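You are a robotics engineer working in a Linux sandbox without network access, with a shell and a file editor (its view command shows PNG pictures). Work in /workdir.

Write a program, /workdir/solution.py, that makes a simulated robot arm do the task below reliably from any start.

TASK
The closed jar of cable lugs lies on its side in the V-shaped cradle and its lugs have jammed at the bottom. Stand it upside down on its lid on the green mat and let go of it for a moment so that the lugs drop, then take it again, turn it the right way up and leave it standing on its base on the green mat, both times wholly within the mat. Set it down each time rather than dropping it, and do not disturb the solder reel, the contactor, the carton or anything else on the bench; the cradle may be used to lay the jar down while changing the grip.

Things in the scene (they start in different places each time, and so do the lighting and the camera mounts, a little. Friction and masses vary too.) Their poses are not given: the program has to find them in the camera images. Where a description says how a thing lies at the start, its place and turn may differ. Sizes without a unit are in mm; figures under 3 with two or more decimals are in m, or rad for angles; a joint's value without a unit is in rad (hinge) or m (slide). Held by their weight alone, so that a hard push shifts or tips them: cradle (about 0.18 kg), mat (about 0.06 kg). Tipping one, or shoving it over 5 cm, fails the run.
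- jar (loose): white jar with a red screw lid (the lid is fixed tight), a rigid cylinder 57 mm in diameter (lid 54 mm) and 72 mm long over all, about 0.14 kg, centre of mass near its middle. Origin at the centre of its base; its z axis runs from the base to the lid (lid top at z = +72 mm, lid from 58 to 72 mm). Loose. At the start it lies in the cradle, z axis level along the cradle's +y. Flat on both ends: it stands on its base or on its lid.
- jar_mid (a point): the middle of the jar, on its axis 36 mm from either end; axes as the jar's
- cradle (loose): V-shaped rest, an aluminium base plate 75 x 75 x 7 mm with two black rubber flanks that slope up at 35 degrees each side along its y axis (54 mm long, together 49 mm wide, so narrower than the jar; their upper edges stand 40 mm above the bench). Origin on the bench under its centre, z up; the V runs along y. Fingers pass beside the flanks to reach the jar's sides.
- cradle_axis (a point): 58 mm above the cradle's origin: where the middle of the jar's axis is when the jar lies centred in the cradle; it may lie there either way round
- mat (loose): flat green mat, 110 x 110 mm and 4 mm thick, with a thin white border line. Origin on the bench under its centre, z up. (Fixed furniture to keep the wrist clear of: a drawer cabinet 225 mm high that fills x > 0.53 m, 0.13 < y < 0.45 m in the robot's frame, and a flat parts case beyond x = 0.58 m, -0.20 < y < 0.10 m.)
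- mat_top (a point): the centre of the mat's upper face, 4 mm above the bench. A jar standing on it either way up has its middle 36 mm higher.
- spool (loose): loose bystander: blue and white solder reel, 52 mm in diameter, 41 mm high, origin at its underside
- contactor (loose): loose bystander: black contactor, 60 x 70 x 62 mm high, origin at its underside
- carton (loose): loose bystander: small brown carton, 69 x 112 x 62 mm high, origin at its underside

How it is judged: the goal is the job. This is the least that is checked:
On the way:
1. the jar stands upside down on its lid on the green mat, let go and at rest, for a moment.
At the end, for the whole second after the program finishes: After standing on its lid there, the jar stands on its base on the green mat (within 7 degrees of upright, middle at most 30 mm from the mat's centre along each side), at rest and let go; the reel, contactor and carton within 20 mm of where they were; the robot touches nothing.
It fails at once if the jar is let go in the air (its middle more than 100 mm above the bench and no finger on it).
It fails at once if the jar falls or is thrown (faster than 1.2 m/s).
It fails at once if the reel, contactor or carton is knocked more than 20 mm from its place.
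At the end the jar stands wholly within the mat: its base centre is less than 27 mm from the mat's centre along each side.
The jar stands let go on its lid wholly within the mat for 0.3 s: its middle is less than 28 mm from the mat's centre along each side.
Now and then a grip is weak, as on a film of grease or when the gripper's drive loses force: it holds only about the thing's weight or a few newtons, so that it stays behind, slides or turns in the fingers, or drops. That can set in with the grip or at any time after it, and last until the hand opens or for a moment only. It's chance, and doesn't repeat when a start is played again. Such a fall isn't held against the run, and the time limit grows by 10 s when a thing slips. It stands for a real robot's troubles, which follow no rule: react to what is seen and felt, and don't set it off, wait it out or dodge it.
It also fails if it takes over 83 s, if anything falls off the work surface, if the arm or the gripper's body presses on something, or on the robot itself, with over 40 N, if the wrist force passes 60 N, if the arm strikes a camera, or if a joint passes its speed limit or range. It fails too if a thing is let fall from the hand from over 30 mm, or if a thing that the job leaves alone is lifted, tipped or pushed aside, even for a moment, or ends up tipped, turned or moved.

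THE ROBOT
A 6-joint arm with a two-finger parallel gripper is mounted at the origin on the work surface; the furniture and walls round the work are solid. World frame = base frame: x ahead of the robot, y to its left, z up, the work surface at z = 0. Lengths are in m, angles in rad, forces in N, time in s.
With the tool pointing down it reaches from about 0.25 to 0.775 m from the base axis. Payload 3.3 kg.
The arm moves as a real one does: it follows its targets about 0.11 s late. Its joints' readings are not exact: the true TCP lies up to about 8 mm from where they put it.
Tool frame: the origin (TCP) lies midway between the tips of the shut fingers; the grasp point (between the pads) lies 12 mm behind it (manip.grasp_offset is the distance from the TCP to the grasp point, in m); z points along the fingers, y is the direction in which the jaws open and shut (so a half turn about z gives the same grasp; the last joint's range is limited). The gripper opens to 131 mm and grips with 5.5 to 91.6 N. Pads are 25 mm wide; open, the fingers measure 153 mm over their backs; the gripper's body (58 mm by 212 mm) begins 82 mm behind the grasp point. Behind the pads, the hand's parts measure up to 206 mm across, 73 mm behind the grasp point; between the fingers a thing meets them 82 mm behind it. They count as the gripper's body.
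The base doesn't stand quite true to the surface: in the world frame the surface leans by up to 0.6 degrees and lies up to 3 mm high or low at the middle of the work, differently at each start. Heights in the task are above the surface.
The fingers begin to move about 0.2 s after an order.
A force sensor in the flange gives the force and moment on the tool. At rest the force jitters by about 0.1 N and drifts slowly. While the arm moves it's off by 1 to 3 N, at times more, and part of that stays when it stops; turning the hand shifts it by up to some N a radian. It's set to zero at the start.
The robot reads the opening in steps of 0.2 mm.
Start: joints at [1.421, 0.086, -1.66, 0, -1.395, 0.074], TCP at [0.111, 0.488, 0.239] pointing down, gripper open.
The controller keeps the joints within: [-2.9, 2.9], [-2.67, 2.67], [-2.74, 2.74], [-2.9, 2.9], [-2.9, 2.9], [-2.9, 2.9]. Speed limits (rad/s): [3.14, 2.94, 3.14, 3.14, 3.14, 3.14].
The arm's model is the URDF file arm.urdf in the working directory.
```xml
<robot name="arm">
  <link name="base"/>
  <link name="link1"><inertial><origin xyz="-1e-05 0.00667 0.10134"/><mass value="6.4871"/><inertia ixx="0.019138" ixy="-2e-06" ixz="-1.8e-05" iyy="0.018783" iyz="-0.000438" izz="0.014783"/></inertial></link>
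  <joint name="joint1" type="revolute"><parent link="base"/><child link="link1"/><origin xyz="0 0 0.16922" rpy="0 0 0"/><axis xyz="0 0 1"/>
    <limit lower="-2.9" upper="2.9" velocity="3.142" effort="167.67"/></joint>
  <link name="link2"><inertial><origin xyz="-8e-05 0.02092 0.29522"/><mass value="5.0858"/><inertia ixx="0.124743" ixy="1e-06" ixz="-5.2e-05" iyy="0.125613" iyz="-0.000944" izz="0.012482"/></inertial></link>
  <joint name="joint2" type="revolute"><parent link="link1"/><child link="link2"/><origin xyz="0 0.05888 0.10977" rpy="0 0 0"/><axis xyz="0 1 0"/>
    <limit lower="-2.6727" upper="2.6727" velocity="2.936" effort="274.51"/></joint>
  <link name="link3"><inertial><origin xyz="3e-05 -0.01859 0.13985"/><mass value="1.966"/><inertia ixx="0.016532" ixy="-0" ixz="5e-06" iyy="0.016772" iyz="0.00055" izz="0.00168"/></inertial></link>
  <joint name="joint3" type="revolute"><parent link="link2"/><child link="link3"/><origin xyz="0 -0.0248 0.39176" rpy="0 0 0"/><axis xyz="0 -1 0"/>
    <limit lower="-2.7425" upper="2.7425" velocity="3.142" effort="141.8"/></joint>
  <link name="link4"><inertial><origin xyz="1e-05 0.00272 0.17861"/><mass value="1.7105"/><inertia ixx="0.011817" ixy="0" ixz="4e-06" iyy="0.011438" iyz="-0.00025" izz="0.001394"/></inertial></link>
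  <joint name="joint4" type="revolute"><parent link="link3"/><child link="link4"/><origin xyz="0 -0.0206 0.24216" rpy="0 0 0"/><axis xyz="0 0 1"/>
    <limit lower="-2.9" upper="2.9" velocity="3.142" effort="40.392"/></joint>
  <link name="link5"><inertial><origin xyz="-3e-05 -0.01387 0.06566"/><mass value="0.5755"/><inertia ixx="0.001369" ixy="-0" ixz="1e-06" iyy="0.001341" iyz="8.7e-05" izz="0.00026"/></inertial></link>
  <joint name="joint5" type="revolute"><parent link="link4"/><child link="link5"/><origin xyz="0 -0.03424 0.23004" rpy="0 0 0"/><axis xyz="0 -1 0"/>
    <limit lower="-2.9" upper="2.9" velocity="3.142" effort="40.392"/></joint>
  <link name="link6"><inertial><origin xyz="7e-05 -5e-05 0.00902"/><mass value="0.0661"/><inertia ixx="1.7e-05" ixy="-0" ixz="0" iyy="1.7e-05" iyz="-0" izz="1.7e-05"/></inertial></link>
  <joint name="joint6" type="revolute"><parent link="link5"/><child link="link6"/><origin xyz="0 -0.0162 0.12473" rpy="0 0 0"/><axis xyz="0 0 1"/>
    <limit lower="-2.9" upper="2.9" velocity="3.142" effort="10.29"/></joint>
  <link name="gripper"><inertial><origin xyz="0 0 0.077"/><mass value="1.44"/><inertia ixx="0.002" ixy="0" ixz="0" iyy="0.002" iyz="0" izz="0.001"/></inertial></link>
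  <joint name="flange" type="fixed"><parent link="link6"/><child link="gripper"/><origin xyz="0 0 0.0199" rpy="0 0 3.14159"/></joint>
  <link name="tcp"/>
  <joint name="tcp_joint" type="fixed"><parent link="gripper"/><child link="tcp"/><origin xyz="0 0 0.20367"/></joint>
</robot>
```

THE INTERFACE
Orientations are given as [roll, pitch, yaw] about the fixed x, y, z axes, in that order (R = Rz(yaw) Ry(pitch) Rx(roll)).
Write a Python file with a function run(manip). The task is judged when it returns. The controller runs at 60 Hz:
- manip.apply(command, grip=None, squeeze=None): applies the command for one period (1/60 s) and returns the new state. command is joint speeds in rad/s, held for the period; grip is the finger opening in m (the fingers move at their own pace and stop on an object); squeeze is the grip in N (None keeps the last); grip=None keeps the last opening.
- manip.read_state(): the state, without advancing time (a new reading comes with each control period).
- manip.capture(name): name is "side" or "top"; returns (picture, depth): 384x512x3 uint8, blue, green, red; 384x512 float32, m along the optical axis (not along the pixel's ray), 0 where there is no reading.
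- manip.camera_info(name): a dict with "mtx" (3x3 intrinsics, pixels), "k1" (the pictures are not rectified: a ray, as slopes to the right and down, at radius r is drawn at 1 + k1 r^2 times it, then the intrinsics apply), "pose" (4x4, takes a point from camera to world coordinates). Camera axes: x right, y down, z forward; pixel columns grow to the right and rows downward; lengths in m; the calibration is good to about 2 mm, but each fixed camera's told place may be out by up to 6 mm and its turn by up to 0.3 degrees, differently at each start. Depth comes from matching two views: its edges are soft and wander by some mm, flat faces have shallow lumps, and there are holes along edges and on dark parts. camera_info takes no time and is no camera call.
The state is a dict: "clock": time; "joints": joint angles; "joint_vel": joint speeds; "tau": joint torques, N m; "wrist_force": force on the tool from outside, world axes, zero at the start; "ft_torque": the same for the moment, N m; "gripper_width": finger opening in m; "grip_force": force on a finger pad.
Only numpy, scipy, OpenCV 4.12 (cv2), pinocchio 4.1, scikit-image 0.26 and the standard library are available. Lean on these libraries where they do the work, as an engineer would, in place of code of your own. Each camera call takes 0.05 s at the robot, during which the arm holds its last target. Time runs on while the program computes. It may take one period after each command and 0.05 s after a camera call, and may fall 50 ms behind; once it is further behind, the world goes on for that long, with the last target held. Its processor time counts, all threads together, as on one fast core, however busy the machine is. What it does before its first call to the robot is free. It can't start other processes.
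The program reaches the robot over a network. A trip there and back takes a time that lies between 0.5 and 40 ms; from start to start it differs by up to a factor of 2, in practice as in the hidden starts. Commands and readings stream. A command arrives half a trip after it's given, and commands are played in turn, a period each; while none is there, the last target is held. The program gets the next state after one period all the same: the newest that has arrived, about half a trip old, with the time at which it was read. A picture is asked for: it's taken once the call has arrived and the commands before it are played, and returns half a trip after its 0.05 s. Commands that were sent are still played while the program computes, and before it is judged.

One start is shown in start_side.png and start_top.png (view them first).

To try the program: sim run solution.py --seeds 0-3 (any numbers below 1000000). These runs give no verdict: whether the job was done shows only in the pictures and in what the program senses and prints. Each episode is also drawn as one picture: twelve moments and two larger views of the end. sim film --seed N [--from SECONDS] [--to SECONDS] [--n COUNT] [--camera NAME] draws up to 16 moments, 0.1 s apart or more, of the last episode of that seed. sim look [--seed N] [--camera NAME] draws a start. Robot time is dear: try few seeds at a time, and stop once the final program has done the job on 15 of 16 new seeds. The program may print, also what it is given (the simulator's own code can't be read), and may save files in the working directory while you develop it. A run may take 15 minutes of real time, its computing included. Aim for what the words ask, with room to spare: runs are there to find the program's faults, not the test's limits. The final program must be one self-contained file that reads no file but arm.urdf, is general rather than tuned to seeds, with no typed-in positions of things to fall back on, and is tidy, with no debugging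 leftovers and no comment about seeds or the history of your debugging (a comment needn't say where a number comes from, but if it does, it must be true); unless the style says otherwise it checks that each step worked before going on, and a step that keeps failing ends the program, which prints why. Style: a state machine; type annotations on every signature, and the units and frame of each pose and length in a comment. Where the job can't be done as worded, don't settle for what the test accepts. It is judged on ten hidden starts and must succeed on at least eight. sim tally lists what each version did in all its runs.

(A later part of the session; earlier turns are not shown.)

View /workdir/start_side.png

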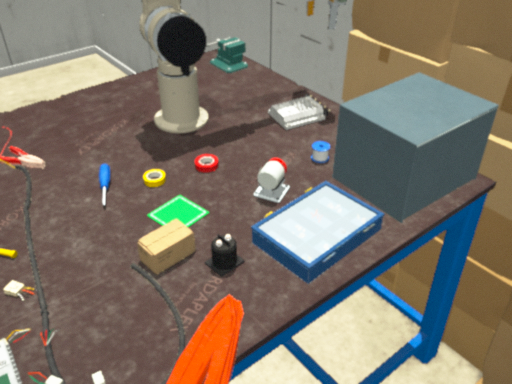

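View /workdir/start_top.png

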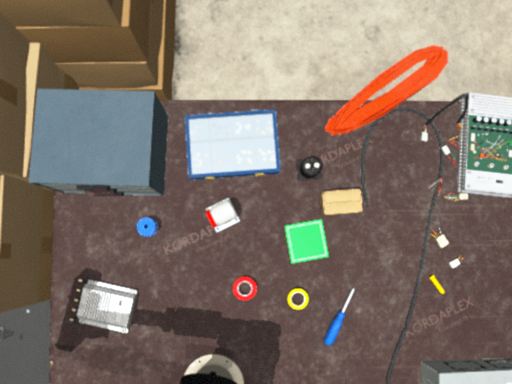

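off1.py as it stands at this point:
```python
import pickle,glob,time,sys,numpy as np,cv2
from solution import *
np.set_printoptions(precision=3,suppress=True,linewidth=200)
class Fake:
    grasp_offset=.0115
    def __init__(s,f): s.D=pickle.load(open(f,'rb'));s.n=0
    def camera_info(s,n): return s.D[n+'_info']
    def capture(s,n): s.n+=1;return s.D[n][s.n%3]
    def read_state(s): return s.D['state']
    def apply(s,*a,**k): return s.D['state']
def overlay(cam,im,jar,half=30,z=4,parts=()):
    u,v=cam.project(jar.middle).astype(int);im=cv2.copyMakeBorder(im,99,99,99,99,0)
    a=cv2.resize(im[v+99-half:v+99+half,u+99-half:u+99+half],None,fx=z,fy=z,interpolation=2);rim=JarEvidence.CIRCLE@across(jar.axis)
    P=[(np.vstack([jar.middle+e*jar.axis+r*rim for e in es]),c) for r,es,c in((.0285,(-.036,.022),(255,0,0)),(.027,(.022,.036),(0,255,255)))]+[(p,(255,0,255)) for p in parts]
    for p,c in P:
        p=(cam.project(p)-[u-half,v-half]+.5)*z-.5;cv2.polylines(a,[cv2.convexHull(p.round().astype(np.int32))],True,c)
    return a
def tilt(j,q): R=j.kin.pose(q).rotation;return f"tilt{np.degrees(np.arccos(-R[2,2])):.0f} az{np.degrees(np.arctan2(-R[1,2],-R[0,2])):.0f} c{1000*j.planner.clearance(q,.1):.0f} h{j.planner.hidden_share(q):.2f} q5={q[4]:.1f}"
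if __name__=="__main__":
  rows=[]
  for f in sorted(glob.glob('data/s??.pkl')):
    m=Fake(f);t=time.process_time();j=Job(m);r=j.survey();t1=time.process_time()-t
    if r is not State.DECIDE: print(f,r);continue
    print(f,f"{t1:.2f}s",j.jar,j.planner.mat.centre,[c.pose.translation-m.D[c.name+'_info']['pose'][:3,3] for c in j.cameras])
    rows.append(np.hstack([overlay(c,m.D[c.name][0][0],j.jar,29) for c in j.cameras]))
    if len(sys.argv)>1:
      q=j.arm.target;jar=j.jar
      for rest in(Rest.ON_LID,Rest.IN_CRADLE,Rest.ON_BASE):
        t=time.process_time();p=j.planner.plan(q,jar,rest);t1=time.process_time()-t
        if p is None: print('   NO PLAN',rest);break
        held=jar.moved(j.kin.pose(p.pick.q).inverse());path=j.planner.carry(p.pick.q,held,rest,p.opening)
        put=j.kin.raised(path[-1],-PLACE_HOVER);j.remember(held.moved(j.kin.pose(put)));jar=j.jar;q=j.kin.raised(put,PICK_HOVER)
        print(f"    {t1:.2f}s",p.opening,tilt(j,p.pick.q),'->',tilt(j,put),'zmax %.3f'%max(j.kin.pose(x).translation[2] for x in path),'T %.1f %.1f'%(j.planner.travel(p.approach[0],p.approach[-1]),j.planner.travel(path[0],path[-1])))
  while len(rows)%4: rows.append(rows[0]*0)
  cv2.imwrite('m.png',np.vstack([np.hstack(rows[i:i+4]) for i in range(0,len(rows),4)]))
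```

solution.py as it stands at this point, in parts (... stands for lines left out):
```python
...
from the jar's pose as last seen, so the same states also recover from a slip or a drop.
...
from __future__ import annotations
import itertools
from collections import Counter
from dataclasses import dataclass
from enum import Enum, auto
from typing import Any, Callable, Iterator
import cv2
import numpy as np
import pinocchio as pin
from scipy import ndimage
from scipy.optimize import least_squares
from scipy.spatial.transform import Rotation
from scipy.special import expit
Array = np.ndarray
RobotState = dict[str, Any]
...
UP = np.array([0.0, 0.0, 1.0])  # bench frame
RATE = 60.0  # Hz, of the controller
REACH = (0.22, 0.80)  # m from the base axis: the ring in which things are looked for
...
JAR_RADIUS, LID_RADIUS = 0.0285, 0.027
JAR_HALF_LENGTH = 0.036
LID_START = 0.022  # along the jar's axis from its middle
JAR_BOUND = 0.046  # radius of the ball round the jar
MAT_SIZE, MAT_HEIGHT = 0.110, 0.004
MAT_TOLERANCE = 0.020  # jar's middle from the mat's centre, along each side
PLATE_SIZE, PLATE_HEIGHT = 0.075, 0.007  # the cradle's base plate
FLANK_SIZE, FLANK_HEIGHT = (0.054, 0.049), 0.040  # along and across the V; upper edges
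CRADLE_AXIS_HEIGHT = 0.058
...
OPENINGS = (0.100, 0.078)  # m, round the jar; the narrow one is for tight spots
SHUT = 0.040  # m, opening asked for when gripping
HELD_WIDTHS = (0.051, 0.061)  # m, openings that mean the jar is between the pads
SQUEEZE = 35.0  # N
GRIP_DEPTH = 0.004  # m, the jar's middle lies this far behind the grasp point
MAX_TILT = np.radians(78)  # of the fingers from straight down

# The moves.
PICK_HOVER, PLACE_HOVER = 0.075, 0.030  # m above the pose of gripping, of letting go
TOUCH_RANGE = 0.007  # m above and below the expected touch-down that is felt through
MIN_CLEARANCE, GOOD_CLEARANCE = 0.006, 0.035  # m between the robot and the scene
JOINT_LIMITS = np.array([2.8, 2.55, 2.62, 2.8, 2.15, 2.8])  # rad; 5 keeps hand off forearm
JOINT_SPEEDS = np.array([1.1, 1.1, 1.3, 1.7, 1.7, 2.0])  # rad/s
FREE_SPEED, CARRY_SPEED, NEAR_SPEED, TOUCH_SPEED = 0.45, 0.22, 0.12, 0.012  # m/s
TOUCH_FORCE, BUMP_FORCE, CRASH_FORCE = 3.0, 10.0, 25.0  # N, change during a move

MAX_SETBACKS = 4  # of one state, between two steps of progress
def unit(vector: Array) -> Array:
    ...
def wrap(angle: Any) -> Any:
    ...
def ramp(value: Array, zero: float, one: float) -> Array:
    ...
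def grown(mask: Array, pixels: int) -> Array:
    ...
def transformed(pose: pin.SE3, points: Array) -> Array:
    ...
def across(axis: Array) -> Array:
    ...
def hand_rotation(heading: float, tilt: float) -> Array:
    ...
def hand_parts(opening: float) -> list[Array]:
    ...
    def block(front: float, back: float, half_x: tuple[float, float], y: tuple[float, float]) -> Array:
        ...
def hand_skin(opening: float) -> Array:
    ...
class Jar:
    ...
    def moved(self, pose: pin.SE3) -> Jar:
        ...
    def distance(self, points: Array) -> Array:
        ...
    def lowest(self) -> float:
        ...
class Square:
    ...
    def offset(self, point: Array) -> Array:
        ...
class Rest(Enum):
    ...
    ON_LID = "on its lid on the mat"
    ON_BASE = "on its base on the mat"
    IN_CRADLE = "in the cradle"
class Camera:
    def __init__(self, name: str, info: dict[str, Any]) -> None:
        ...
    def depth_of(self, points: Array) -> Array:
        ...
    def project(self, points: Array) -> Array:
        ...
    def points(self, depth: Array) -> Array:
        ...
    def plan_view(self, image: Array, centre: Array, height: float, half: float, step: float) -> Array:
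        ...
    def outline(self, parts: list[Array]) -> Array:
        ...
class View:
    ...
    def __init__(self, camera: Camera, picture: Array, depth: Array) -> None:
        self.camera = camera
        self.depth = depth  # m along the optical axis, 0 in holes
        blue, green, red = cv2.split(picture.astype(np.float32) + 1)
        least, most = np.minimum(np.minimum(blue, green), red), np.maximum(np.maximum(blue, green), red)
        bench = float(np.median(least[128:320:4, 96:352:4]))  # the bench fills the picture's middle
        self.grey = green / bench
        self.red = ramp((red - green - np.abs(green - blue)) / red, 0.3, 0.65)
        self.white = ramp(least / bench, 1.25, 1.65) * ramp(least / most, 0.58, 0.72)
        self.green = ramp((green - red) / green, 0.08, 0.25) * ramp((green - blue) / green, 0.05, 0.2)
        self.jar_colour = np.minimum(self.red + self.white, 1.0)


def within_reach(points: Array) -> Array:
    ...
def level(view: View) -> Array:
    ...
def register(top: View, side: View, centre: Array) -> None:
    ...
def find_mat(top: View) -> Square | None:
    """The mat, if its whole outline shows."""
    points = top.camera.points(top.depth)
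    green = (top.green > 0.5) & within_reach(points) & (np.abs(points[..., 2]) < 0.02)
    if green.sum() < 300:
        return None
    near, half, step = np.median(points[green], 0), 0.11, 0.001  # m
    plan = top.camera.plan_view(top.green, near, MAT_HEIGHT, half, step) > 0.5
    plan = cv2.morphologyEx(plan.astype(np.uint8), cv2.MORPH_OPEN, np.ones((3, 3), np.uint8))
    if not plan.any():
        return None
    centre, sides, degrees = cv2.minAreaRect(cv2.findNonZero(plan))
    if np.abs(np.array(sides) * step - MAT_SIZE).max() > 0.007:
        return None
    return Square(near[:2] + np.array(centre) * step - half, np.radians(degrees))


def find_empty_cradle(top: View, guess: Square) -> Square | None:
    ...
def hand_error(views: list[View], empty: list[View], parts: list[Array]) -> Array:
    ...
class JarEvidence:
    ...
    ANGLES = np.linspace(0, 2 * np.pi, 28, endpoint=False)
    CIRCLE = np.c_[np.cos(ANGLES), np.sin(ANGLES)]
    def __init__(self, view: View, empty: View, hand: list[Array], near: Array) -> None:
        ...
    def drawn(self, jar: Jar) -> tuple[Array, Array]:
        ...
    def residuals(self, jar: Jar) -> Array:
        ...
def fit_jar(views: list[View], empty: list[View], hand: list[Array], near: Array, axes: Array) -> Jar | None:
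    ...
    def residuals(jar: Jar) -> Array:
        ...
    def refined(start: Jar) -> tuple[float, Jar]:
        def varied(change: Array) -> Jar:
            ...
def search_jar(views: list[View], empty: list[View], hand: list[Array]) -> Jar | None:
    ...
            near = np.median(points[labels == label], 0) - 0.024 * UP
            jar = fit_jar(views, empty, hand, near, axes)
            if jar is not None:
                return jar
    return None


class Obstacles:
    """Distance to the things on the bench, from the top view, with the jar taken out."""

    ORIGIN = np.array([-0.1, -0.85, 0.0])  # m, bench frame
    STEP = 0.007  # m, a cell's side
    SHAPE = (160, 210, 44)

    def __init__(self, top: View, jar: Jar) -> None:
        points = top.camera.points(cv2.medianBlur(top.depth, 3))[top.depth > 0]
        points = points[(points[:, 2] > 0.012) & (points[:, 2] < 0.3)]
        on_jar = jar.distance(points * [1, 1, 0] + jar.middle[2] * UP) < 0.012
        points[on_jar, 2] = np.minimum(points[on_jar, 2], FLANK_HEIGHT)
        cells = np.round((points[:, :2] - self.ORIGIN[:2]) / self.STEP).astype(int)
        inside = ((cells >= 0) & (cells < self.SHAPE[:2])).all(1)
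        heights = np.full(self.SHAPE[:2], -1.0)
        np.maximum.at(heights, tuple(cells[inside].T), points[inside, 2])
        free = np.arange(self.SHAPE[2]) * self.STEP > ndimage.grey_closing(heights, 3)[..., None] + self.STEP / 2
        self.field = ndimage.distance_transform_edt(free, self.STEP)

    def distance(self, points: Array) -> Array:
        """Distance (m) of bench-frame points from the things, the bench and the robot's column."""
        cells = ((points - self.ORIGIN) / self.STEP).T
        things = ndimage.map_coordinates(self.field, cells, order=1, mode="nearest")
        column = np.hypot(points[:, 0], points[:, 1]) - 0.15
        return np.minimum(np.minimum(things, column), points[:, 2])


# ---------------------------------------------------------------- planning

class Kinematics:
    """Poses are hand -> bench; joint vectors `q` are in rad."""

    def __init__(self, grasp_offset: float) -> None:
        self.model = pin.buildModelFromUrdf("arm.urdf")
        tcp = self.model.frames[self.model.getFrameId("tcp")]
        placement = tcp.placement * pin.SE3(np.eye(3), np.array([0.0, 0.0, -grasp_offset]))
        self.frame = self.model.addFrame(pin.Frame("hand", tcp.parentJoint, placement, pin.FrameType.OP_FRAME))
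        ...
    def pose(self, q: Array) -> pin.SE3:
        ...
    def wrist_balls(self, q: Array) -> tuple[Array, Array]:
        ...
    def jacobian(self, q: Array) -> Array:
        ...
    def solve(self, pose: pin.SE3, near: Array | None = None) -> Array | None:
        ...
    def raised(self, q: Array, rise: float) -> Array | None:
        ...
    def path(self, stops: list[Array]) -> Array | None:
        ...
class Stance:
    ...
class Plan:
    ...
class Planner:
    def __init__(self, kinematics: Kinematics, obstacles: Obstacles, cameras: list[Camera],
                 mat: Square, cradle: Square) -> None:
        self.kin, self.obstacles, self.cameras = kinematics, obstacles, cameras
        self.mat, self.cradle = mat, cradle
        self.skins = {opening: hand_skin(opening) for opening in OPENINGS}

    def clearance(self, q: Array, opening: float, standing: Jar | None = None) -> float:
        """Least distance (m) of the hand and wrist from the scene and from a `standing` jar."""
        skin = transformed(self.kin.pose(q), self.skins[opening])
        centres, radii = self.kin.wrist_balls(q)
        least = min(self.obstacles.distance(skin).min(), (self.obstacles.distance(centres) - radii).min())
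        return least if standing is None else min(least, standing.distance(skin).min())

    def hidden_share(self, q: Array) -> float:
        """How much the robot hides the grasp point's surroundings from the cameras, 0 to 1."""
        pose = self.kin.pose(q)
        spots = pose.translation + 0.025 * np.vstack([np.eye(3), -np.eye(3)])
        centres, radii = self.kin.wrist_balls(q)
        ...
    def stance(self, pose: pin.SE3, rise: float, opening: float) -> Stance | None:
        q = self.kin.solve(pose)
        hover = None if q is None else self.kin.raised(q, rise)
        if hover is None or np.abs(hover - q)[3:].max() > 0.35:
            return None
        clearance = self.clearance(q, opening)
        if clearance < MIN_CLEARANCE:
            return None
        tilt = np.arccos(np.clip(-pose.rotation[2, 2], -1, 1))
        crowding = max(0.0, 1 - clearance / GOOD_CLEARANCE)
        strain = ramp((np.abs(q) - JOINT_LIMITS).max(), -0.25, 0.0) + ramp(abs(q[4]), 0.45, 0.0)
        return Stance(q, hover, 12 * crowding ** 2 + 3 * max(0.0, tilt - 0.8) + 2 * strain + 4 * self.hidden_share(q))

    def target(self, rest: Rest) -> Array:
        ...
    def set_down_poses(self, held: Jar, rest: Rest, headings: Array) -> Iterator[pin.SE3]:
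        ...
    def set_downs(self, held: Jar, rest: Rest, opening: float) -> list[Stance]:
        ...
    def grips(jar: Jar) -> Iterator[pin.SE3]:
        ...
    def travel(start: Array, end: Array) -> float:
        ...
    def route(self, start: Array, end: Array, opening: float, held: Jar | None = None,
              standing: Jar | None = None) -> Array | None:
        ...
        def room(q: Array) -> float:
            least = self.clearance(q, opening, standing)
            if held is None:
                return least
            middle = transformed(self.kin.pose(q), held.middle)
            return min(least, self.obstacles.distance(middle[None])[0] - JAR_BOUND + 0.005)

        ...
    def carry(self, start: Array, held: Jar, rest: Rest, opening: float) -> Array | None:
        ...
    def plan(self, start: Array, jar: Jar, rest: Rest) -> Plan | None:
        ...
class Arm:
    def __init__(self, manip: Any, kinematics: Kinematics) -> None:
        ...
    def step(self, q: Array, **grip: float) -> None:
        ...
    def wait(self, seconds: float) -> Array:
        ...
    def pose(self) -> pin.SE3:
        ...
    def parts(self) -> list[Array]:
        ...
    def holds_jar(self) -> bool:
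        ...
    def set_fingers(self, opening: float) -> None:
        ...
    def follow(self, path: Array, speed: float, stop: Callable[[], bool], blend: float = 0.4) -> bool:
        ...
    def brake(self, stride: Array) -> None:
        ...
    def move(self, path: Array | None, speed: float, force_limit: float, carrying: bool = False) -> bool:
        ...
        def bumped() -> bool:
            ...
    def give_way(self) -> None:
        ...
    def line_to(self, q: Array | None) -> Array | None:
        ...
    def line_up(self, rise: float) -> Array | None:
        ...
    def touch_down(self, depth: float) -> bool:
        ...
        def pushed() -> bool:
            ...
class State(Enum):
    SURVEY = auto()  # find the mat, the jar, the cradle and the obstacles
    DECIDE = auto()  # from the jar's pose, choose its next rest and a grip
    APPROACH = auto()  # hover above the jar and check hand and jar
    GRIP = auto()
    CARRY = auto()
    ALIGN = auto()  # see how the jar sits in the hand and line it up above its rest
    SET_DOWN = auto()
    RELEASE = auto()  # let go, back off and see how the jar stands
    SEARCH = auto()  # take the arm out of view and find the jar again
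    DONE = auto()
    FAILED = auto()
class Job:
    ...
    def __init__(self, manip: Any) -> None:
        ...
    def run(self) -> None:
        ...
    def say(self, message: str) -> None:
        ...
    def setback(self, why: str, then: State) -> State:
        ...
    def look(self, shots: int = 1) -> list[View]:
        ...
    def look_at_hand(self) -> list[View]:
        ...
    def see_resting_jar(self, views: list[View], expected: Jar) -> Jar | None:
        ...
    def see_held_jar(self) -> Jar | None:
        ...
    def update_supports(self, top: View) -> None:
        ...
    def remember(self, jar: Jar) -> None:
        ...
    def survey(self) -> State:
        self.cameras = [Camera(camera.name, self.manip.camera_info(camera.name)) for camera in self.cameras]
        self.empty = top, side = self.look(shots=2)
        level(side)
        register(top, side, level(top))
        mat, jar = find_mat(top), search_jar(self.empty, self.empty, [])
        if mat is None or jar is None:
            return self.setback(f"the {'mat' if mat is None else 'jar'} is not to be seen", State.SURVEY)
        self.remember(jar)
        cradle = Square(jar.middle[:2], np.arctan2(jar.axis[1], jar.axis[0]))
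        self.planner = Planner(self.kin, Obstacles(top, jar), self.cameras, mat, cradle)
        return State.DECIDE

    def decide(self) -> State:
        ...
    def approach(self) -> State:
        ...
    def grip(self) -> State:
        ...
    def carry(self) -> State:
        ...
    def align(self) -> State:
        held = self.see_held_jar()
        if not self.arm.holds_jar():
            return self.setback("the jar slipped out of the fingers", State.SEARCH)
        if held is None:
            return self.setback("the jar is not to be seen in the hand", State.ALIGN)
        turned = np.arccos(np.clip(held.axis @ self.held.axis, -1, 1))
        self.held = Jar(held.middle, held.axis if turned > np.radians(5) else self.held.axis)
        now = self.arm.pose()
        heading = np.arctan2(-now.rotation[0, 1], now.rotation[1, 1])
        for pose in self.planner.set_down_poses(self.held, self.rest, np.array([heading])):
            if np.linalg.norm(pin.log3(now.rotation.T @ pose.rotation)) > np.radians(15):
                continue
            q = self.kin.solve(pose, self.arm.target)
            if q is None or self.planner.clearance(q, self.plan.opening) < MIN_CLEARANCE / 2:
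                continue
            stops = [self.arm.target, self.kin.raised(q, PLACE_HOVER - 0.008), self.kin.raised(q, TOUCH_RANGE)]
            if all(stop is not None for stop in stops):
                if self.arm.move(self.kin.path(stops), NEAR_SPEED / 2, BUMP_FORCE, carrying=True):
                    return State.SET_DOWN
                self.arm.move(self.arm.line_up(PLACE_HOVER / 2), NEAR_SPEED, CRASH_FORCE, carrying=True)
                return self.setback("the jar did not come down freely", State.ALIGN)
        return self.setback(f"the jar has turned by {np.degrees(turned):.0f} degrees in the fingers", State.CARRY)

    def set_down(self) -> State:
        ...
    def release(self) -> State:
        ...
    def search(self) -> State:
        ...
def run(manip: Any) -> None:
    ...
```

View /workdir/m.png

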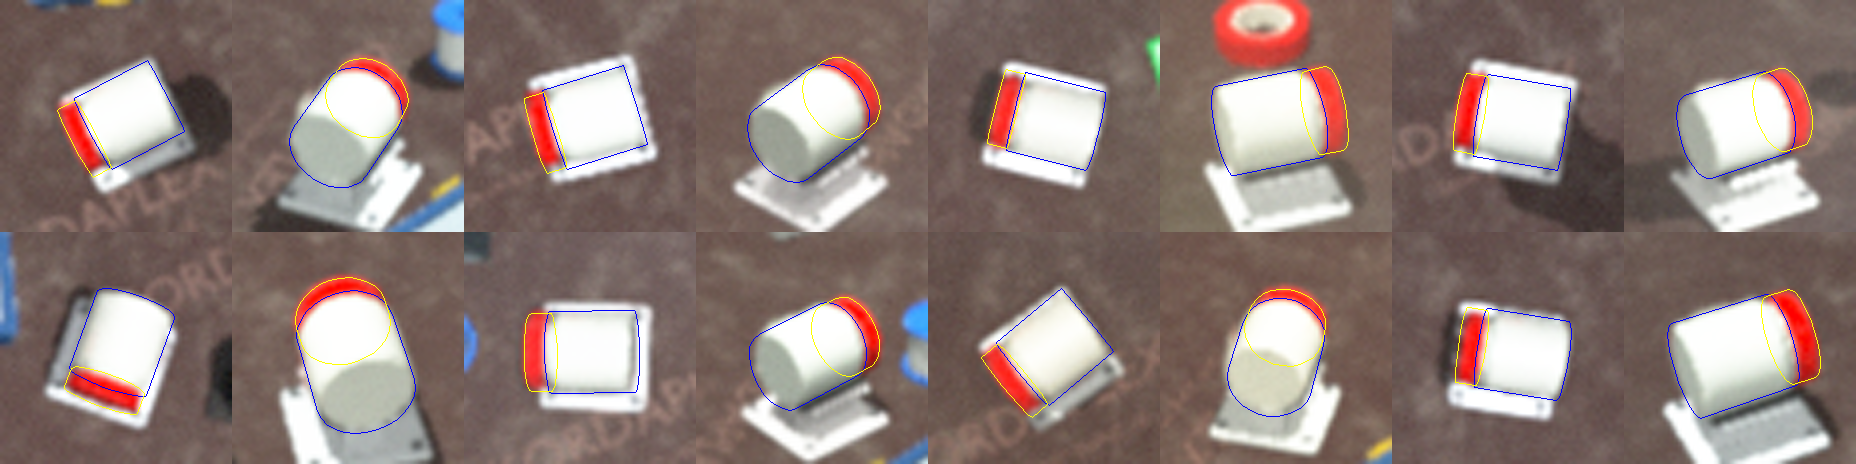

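```bash
cd /workdir; cat > t2.py <<'E'
from off1 import *
for f in sorted(glob.glob('data/s??.pkl')):
    m=Fake(f);j=Job(m);top,side=j.look(2);level(top)
    points = top.camera.points(top.depth);im=m.D['top'][0][0].astype(np.float32)+1;b,g,r=cv2.split(im);o=[]
    green = (top.green > 0.5) & within_reach(points) & (np.abs(points[..., 2]) < 0.02);near=np.median(points[green], 0)
    for G in (top.green,ramp((g-r)/g,.15,.35)*ramp((g-b)/g,.1,.25)):
        plan = top.camera.plan_view(G, near, MAT_HEIGHT, .11, .001) > 0.5
        plan = cv2.morphologyEx(plan.astype(np.uint8), cv2.MORPH_OPEN, np.ones((3, 3), np.uint8))
        o.append(np.array(cv2.minAreaRect(cv2.findNonZero(plan))[1]))
    print(f,o)
m=Fake('data/s04.pkl');j=Job(m);j.survey()
for pose in j.planner.grips(j.jar):
    q=j.kin.solve(pose);held=j.jar.moved(pose.inverse())
    print(q,held.axis, q is not None and j.planner.clearance(q,.1),len(list(j.planner.set_down_poses(held,Rest.ON_LID,np.array([0.])))),len(j.planner.set_downs(held,Rest.ON_LID,.1)))
E
python3 t2.py
```

```text
data/s00.pkl [array([116.463, 117.054]), array([115.437, 115.589])]
data/s01.pkl [array([116.212, 117.013]), array([115.206, 115.064])]
data/s02.pkl [array([116.676, 116.246]), array([114.934, 115.286])]
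data/s03.pkl [array([117.801, 118.048]), array([116.437, 116.933])]
data/s04.pkl [array([116.422, 116.471]), array([115.458, 115.151])]
data/s05.pkl [array([117.277, 116.449]), array([115.75, 115.75])]
data/s06.pkl [array([117.874, 118.143]), array([115.521, 115.972])]
data/s07.pkl [array([117.092, 117.106]), array([116.109, 115.652])]
data/s08.pkl [array([117.282, 116.971]), array([116.207, 115.659])]
data/s09.pkl [array([117.469, 117.433]), array([116.241, 116.121])]
data/s10.pkl [array([115.909, 116.481]), array([114.862, 115.055])]
data/s11.pkl [array([116.589, 116.423]), array([115.355, 115.87 ])]
data/s12.pkl [array([116.944, 117.419]), array([115.796, 116.048])]
data/s13.pkl [array([117.388, 116.731]), array([115.418, 115.418])]
data/s14.pkl [array([116.936, 116.795]), array([115.904, 115.371])]
data/s15.pkl [array([116.635, 116.488]), array([115.972, 114.856])]
data/s16.pkl [array([117.219, 117.135]), array([115.725, 116.325])]
data/s17.pkl [array([116.993, 116.907]), array([115.594, 115.789])]
data/s18.pkl [array([118.065, 118.005]), array([116.757, 116.081])]
data/s19.pkl [array([116.121, 116.148]), array([114.325, 114.382])]
[-0.207  0.239 -1.942  0.261 -1.097  0.958] [-0.966 -0.     0.259] 0.015536119690244515 1 4
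[ 0.167  0.093 -2.177 -0.342 -0.874  1.689] [-0.966 -0.    -0.259] 0.01539912729496511 0 0
[-0.308  0.338 -1.853  0.386 -1.225  0.81 ] [-0.906 -0.     0.423] 0.015414389313775942 1 7
[ 0.289  0.115 -2.227 -0.573 -0.894  1.975] [-0.906 -0.    -0.423] 0.01566644639391386 0 0
[-0.391  0.452 -1.762  0.481 -1.36   0.702] [-0.819  0.     0.574] 0.015565470995702964 1 9
[ 0.398  0.177 -2.254 -0.767 -0.96   2.232] [-0.819 -0.    -0.574] 0.0158674681522794 0 0
[-0.456  0.575 -1.67   0.559 -1.497  0.626] [-0.707 -0.     0.707] 0.01597731915166392 1 11
[ 0.492  0.273 -2.257 -0.913 -1.059  2.445] [-0.707 -0.    -0.707] 0.015486813540200357 0 0
[-0.506  0.703 -1.578  0.625 -1.633  0.573] [-0.574  0.     0.819] 0.016295584036441418 1 14
[ 0.57   0.397 -2.239 -1.012 -1.176  2.616] [-0.574  0.    -0.819] 0.015439617845143288 0 0
[-0.543  0.833 -1.487  0.687 -1.767  0.538] [-0.423 -0.     0.906] 0.016049790735031856 1 14
[ 0.628  0.54  -2.201 -1.077 -1.302  2.753] [-0.423 -0.    -0.906] 0.015568613596589535 0 0
[-0.568  0.962 -1.399  0.75  -1.898  0.519] [-0.259 -0.     0.966] 0.01631082808697138 1 14
None [-0.259 -0.    -0.966] False 0 0
[ 0.167  0.093 -2.177 -0.342 -0.874 -1.453] [ 0.966 -0.    -0.259] 0.015399127294965002 0 0
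[-0.207  0.239 -1.942  0.261 -1.097 -2.184] [ 0.966 -0.     0.259] 0.015536119690244493 1 3
[ 0.289  0.115 -2.227 -0.573 -0.894 -1.167] [ 0.906  0.    -0.423] 0.015666446393914152 0 0
[-0.308  0.338 -1.853  0.386 -1.225 -2.332] [0.906 0.    0.423] 0.015414389313775942 1 7
[ 0.398  0.177 -2.254 -0.767 -0.96  -0.91 ] [ 0.819 -0.    -0.574] 0.015867468152279345 0 0
[-0.391  0.452 -1.762  0.481 -1.36  -2.439] [0.819 0.    0.574] 0.015565470995702936 1 9
[ 0.492  0.273 -2.257 -0.913 -1.059 -0.697] [ 0.707  0.    -0.707] 0.015486813540200569 0 0
[-0.456  0.575 -1.67   0.559 -1.497 -2.516] [0.707 0.    0.707] 0.015977319151663796 1 11
[ 0.57   0.397 -2.239 -1.012 -1.176 -0.525] [ 0.574  0.    -0.819] 0.015439617845143241 0 0
[-0.506  0.703 -1.578  0.625 -1.633 -2.569] [ 0.574 -0.     0.819] 0.01629558403644145 1 15
[ 0.628  0.54  -2.201 -1.077 -1.302 -0.389] [ 0.423  0.    -0.906] 0.015568613596589315 0 0
[-0.543  0.833 -1.487  0.687 -1.767 -2.603] [ 0.423 -0.     0.906] 0.016049790735031995 1 15
[ 0.667  0.692 -2.148 -1.119 -1.434 -0.28 ] [ 0.259  0.    -0.966] 0.016059359404877852 0 0
[-0.568  0.962 -1.399  0.75  -1.898 -2.622] [0.259 0.    0.966] 0.016310828086971384 1 15
```

```bash
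cd /workdir; cat > t2.py <<'E'
from off1 import *
m=Fake('data/s04.pkl');j=Job(m);j.survey();P=j.planner
pose=list(P.grips(j.jar))[6];s=P.stance(pose,PICK_HOVER,.1);print(s)
print(P.clearance(j.arm.target,.1), P.route(j.arm.target,s.hover,.1,standing=j.jar) is None)
c=j.kin.path([j.arm.target,s.hover]);print(c is None or np.array([P.clearance(q,.1,j.jar) for q in c]))
print(j.kin.raised(j.arm.target,0.))
print(P.carry(s.q,j.jar.moved(pose.inverse()),Rest.ON_LID,.1) is None)
h=(P.obstacles.field==0).sum(2)*.007
cv2.imwrite('m.png',cv2.resize(cv2.applyColorMap((h/.12*255).clip(0,255).astype(np.uint8),cv2.COLORMAP_TURBO)[::-1,::-1],None,fx=5,fy=5,interpolation=0))
E
python3 t2.py
```

View /workdir/m.png

```text
Stance(q=array([-0.456,  0.575, -1.67 ,  0.559, -1.497,  0.626]), hover=array([-0.456,  0.456, -1.649,  0.557, -1.615,  0.7  ]), cost=np.float64(4.544774399911696))
0.0013957432719075482 True
[ 0.001 -0.002 -0.008 -0.017 -0.026 -0.033 -0.033 -0.025 -0.021 -0.023 -0.021 -0.013 -0.004  0.006  0.011  0.02   0.029  0.028  0.027  0.026  0.025  0.025  0.026  0.026  0.027  0.029  0.031  0.033
  0.036  0.04   0.043  0.047  0.052  0.057  0.062  0.067  0.073  0.079  0.081  0.077  0.076  0.078  0.08   0.077  0.075  0.063  0.058  0.049  0.048  0.047  0.046  0.046  0.046  0.046]
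[ 1.421  0.086 -1.661  0.    -1.395  0.074]
False
```

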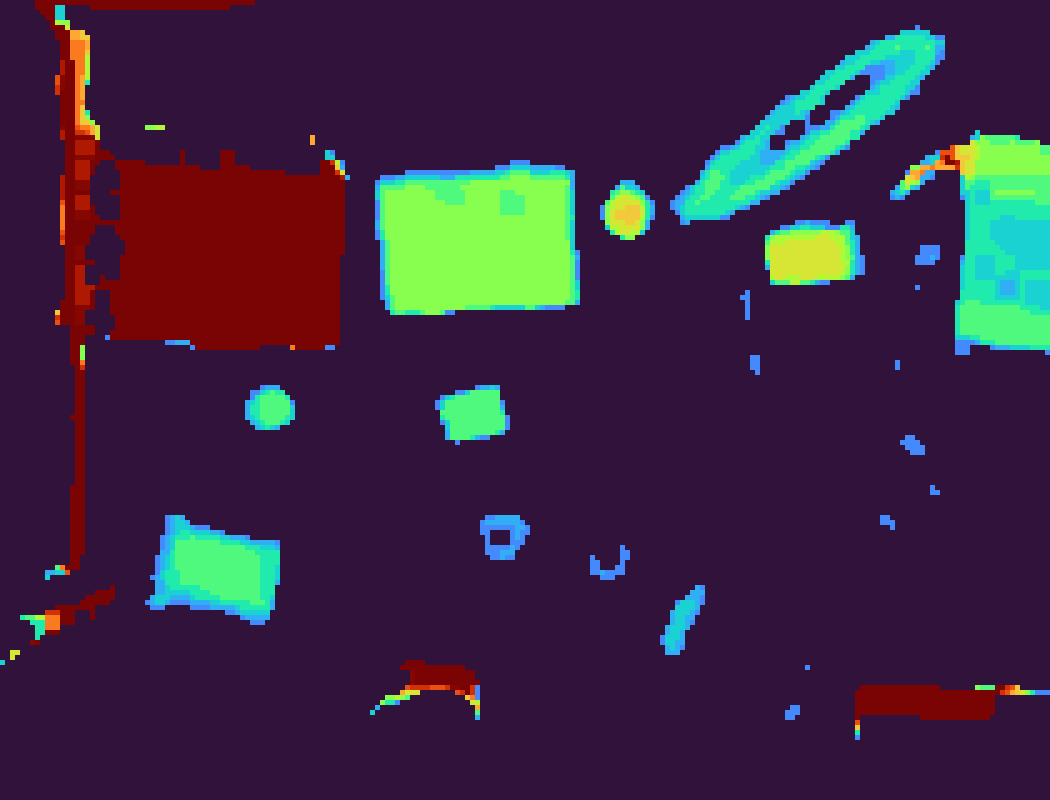

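```bash
cd /workdir; python3 - <<'E'
s=open('solution.py').read()
def rep(a,b):
    global s
    assert s.count(a)==1,(a,s.count(a)); s=s.replace(a,b)
rep("ramp((green - red) / green, 0.08, 0.25) * ramp((green - blue) / green, 0.05, 0.2)","ramp((green - red) / green, 0.15, 0.35) * ramp((green - blue) / green, 0.1, 0.25)")
rep("""    if np.abs(np.array(sides) * step - MAT_SIZE).max() > 0.007:""","""    blur = 0.0055  # m, about a pixel each side: the bright mat looks that much larger
    if np.abs(np.array(sides) * step - blur - MAT_SIZE).max() > 0.005:""")
a=s.index("class Obstacles:");b=s.index("# ---------------------------------------------------------------- planning")
s=s[:a]+'''class Obstacles:
    """Distance to what the top view shows on the bench, without the jar and the hand."""

    ORIGIN = np.array([-0.1, -0.85, 0.0])  # m, bench frame
    STEP = 0.0075  # m, a cell's side
    SHAPE = (144, 196, 48)

    def __init__(self, top: View, hand: list[Array], jar: Jar) -> None:
        seen = (top.depth > 0) & ~grown(top.camera.outline(hand), 10)
        points = top.camera.points(cv2.medianBlur(top.depth, 3))[seen]
        points = points[(points[:, 2] > 0.012) & (points[:, 2] < 0.45)]
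        gaps = jar.distance(points * [1, 1, 0] + jar.middle[2] * UP)
        flanks = points[gaps < -0.005] * [1, 1, 0] + FLANK_HEIGHT * UP
        points = np.vstack([points[gaps > 0.012], flanks])
        cells = np.round((points[:, :2] - self.ORIGIN[:2]) / self.STEP).astype(int)
        inside = ((cells >= 0) & (cells < self.SHAPE[:2])).all(1)
        heights = np.full(self.SHAPE[:2], -1.0)
        np.maximum.at(heights, tuple(cells[inside].T), points[inside, 2])
        free = np.arange(self.SHAPE[2]) * self.STEP > ndimage.grey_closing(heights, 3)[..., None] + self.STEP / 2
        self.field = ndimage.distance_transform_edt(free, self.STEP)

    def distance(self, points: Array) -> Array:
        """Distance (m) of bench-frame points from the things, the bench and the robot's column."""
        cells = ((points - self.ORIGIN) / self.STEP).T
        above = np.maximum(cells[2] - self.SHAPE[2], 0.0) * self.STEP
        things = ndimage.map_coordinates(self.field, cells, order=1, mode="nearest") + above
        column = np.hypot(points[:, 0], points[:, 1]) - 0.15
        return np.minimum(np.minimum(things, column), points[:, 2])


'''+s[b:]
rep("Obstacles(top, jar)","Obstacles(top, self.arm.parts(), jar)")
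rep('''    def clearance(self, q: Array, opening: float, standing: Jar | None = None) -> float:
        """Least distance (m) of the hand and wrist from the scene and from a `standing` jar."""
        skin = transformed(self.kin.pose(q), self.skins[opening])
        centres, radii = self.kin.wrist_balls(q)
        least = min(self.obstacles.distance(skin).min(), (self.obstacles.distance(centres) - radii).min())
        return least if standing is None else min(least, standing.distance(skin).min())
''','''    def clearances(self, q: Array, opening: float, standing: Jar | None = None) -> Array:
        """Least distances (m) from the scene, and from a `standing` jar (bench frame), of the
        fingers and of the rest of the hand and wrist."""
        skin = transformed(self.kin.pose(q), self.skins[opening])
        gaps = self.obstacles.distance(skin)
        if standing is not None:
            gaps = np.minimum(gaps, standing.distance(skin))
        centres, radii = self.kin.wrist_balls(q)
        finger = self.skins[opening][:, 2] > -0.06
        return np.array([gaps[finger].min(), min(gaps[~finger].min(), (self.obstacles.distance(centres) - radii).min())])
''')
rep('''        clearance = self.clearance(q, opening)
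        if clearance < MIN_CLEARANCE:''','''        clearances = self.clearances(q, opening)
        if (clearances < MIN_CLEARANCES).any():''')
rep("crowding = max(0.0, 1 - clearance / GOOD_CLEARANCE)","crowding = np.square(np.maximum(0.0, 1 - clearances / GOOD_CLEARANCES)).sum()")
rep("12 * crowding ** 2","15 * crowding")
rep("least = self.clearance(q, opening, standing)","least = self.clearances(q, opening, standing).min()")
rep("self.planner.clearance(q, self.plan.opening) < MIN_CLEARANCE / 2:","(self.planner.clearances(q, self.plan.opening) < MIN_CLEARANCES / 2).any():")
rep("MIN_CLEARANCE, GOOD_CLEARANCE = 0.006, 0.035  # m between the robot and the scene","""MIN_CLEARANCES = np.array([0.004, 0.010])  # m from the scene: the fingers, the rest of the robot
GOOD_CLEARANCES = np.array([0.020, 0.040])  # m, likewise; less than this counts against a pose""")
open('solution.py','w').write(s)
E
sed -i 's/c{1000\*j.planner.clearance(q,.1):.0f}/c{(1000*j.planner.clearances(q,.1)).astype(int)}/' off1.py
export OMP_NUM_THREADS=1 OPENBLAS_NUM_THREADS=1; python3 off1.py p
```

View /workdir/m.png

```text
data/s00.pkl 1.38s Jar(middle=array([ 0.521, -0.035,  0.057]), axis=array([-0.08 ,  0.997, -0.   ])) [ 0.411 -0.234] [array([-0.001,  0.008, -0.002]), array([0.007, 0.001, 0.008])]
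    0.61s 0.1 tilt45 az-85 c[15 40] h0.25 q5=-1.4 -> tilt45 az67 c[20 62] h0.00 q5=-1.2 zmax 0.105 T 1.7 0.8
    0.50s 0.1 tilt45 az68 c[20 62] h0.00 q5=-1.2 -> tilt45 az-85 c[15 41] h0.25 q5=-1.4 zmax 0.105 T 0.0 0.9
    0.60s 0.1 tilt25 az95 c[15 60] h0.04 q5=-1.0 -> tilt65 az90 c[22 47] h0.00 q5=-1.2 zmax 0.125 T 0.7 1.2
data/s01.pkl 1.01s Jar(middle=array([ 0.563, -0.321,  0.056]), axis=array([-0.483,  0.876, -0.   ])) [0.497 0.059] [array([-0.011,  0.003,  0.002]), array([-0.008,  0.003,  0.009])]
    0.59s 0.1 tilt35 az-61 c[18 46] h0.38 q5=-1.9 -> tilt55 az-135 c[20 54] h0.00 q5=-0.9 zmax 0.105 T 1.8 1.4
   NO PLAN Rest.IN_CRADLE
data/s02.pkl 1.13s Jar(middle=array([0.499, 0.006, 0.057]), axis=array([-0.443,  0.896, -0.   ])) [ 0.46  -0.299] [array([ 0.005,  0.013, -0.002]), array([0.007, 0.008, 0.006])]
    0.80s 0.1 tilt45 az-64 c[20 43] h0.21 q5=-1.6 -> tilt45 az67 c[20 68] h0.00 q5=-1.2 zmax 0.105 T 1.5 0.8
    0.59s 0.1 tilt45 az68 c[20 68] h0.00 q5=-1.2 -> tilt45 az-64 c[21 45] h0.21 q5=-1.6 zmax 0.105 T 0.0 0.8
    0.69s 0.1 tilt15 az116 c[20 24] h0.17 q5=-0.9 -> tilt75 az113 c[23 37] h0.00 q5=-1.3 zmax 0.105 T 0.5 1.0
data/s03.pkl 1.15s Jar(middle=array([ 0.487, -0.368,  0.057]), axis=array([-0.124,  0.992, -0.   ])) [0.475 0.012] [array([ 0.012, -0.001,  0.005]), array([ 0.007, -0.007, -0.01 ])]
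   NO PLAN Rest.ON_LID
data/s04.pkl 1.01s Jar(middle=array([ 0.432, -0.049,  0.057]), axis=array([-0.267,  0.964, -0.   ])) [ 0.577 -0.314] [array([-0.011, -0.003,  0.   ]), array([-0.011,  0.006,  0.001])]
    0.79s 0.1 tilt45 az-75 c[25 62] h0.25 q5=-1.5 -> tilt45 az45 c[20 37] h0.00 q5=-1.6 zmax 0.105 T 1.7 0.9
    0.77s 0.1 tilt45 az45 c[20 37] h0.00 q5=-1.6 -> tilt45 az105 c[25 49] h0.00 q5=-1.1 zmax 0.105 T 0.0 1.6
    0.76s 0.1 tilt45 az-75 c[25 63] h0.25 q5=-1.5 -> tilt45 az45 c[20 37] h0.00 q5=-1.6 zmax 0.105 T 0.9 0.9
data/s05.pkl 1.16s Jar(middle=array([ 0.482, -0.455,  0.058]), axis=array([-0.096,  0.995, -0.   ])) [ 0.479 -0.1  ] [array([-0.001,  0.011,  0.006]), array([0.006, 0.01 , 0.003])]
   NO PLAN Rest.ON_LID
data/s06.pkl 0.77s Jar(middle=array([ 0.395, -0.251,  0.058]), axis=array([-0.226,  0.974, -0.   ])) [ 0.446 -0.11 ] [array([-0.006, -0.001, -0.003]), array([-0.001, -0.011,  0.006])]
   NO PLAN Rest.ON_LID
data/s07.pkl 0.68s Jar(middle=array([ 0.459, -0.294,  0.058]), axis=array([-0.026,  1.   , -0.   ])) [ 0.492 -0.018] [array([ 0.013,  0.012, -0.004]), array([ 0.006,  0.007, -0.007])]
   NO PLAN Rest.ON_LID
data/s08.pkl 0.64s Jar(middle=array([0.471, 0.034, 0.057]), axis=array([-0.507,  0.862, -0.   ])) [ 0.529 -0.434] [array([-0.007, -0.001, -0.003]), array([-0.006,  0.   , -0.003])]
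    0.58s 0.1 tilt45 az-60 c[23 42] h0.21 q5=-1.6 -> tilt45 az180 c[20 75] h0.00 q5=-0.7 zmax 0.105 T 1.5 1.2
    0.45s 0.1 tilt45 az180 c[20 75] h0.00 q5=-0.7 -> tilt45 az-60 c[24 43] h0.21 q5=-1.6 zmax 0.105 T 0.0 1.2
    0.56s 0.1 tilt75 az120 c[25 10] h0.00 q5=-1.4 -> tilt15 az-135 c[21 59] h0.08 q5=-1.1 zmax 0.250 T 1.0 1.4
data/s09.pkl 0.68s Jar(middle=array([ 0.395, -0.318,  0.055]), axis=array([-0.541,  0.841, -0.   ])) [ 0.502 -0.009] [array([-0.008, -0.005,  0.001]), array([0.   , 0.004, 0.008])]
   NO PLAN Rest.ON_LID
data/s10.pkl 0.82s Jar(middle=array([ 0.425, -0.172,  0.059]), axis=array([ 0.275,  0.961, -0.   ])) [ 0.443 -0.319] [array([-0.01 ,  0.011, -0.   ]), array([-0.004,  0.003,  0.002])]
   NO PLAN Rest.ON_LID
data/s11.pkl 0.61s Jar(middle=array([ 0.422, -0.016,  0.057]), axis=array([ 0.152,  0.988, -0.   ])) [ 0.388 -0.331] [array([ 0.002, -0.006,  0.003]), array([-0.005,  0.001, -0.01 ])]
    0.78s 0.1 tilt65 az-99 c[24 52] h0.04 q5=-1.5 -> tilt25 az180 c[20 63] h0.04 q5=-0.7 zmax 0.105 T 1.9 0.9
    0.48s 0.1 tilt35 az180 c[20 54] h0.00 q5=-0.7 -> tilt55 az-99 c[23 63] h0.08 q5=-1.4 zmax 0.105 T 0.2 1.2
    0.46s 0.1 tilt35 az81 c[22 40] h0.00 q5=-1.2 -> tilt55 az-112 c[20 62] h0.00 q5=-1.6 zmax 0.105 T 0.9 1.4
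data/s12.pkl 0.64s Jar(middle=array([ 0.391, -0.278,  0.057]), axis=array([-0.34,  0.94, -0.  ])) [ 0.513 -0.126] [array([ 0.013, -0.002, -0.002]), array([ 0.013, -0.   , -0.013])]
   NO PLAN Rest.ON_LID
data/s13.pkl 0.70s Jar(middle=array([ 0.453, -0.232,  0.056]), axis=array([-0.421,  0.907, -0.   ])) [ 0.472 -0.078] [array([-0.002,  0.003, -0.005]), array([0.002, 0.004, 0.001])]
    0.61s 0.1 tilt55 az-65 c[23 36] h0.25 q5=-2.0 -> tilt35 az90 c[20 44] h0.00 q5=-1.0 zmax 0.105 T 1.9 0.9
    0.53s 0.1 tilt45 az113 c[20 50] h0.00 q5=-0.9 -> tilt45 az-65 c[24 45] h0.25 q5=-1.8 zmax 0.105 T 0.2 1.0
    0.39s 0.1 tilt15 az115 c[24 65] h0.21 q5=-0.7 -> tilt75 az112 c[23 37] h0.00 q5=-1.4 zmax 0.105 T 0.7 0.8
data/s14.pkl 0.65s Jar(middle=array([ 0.582, -0.254,  0.056]), axis=array([-0.929,  0.37 , -0.   ])) [ 0.442 -0.031] [array([ 0.007, -0.006, -0.   ]), array([ 0.008,  0.005, -0.001])]
    0.42s 0.1 tilt35 az-22 c[14 42] h0.36 q5=-2.0 -> tilt55 az-112 c[20 53] h0.00 q5=-1.3 zmax 0.105 T 1.6 1.2
   NO PLAN Rest.IN_CRADLE
data/s15.pkl 0.69s Jar(middle=array([0.464, 0.072, 0.057]), axis=array([-0.01,  1.  , -0.  ])) [ 0.504 -0.389] [array([-0.002,  0.013, -0.001]), array([0.004, 0.005, 0.009])]
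    0.52s 0.1 tilt45 az-89 c[25 49] h0.25 q5=-1.3 -> tilt45 az67 c[20 59] h0.00 q5=-1.1 zmax 0.105 T 1.6 1.0
    0.49s 0.1 tilt45 az68 c[20 59] h0.00 q5=-1.1 -> tilt45 az-89 c[26 49] h0.25 q5=-1.3 zmax 0.105 T 0.0 1.0
   NO PLAN Rest.ON_BASE
data/s16.pkl 0.70s Jar(middle=array([ 0.377, -0.322,  0.057]), axis=array([-0.419,  0.908, -0.   ])) [ 0.502 -0.102] [array([-0.003, -0.011,  0.002]), array([-0.001, -0.006, -0.005])]
   NO PLAN Rest.ON_LID
data/s17.pkl 0.64s Jar(middle=array([0.458, 0.025, 0.056]), axis=array([-0.628,  0.779, -0.   ])) [ 0.378 -0.294] [array([0.001, 0.011, 0.002]), array([ 0.002,  0.011, -0.003])]
    0.52s 0.1 tilt45 az-51 c[22 41] h0.32 q5=-1.6 -> tilt45 az68 c[20 76] h0.00 q5=-1.1 zmax 0.105 T 1.5 0.9
    0.40s 0.1 tilt45 az67 c[20 76] h0.00 q5=-1.1 -> tilt45 az-51 c[22 43] h0.32 q5=-1.6 zmax 0.105 T 0.0 0.9
    0.56s 0.1 tilt65 az129 c[24 33] h0.00 q5=-1.2 -> tilt25 az-135 c[20 84] h0.00 q5=-1.0 zmax 0.105 T 1.0 1.5
data/s18.pkl 0.70s Jar(middle=array([ 0.522, -0.343,  0.057]), axis=array([-0.453,  0.891, -0.   ])) [0.44  0.058] [array([0.012, 0.007, 0.011]), array([ 0.011,  0.008, -0.01 ])]
   NO PLAN Rest.ON_LID
data/s19.pkl 0.64s Jar(middle=array([ 0.495, -0.285,  0.059]), axis=array([ 0.175,  0.985, -0.   ])) [ 0.51  -0.021] [array([0.01 , 0.01 , 0.003]), array([ 0.012,  0.011, -0.   ])]
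   NO PLAN Rest.ON_LID
```

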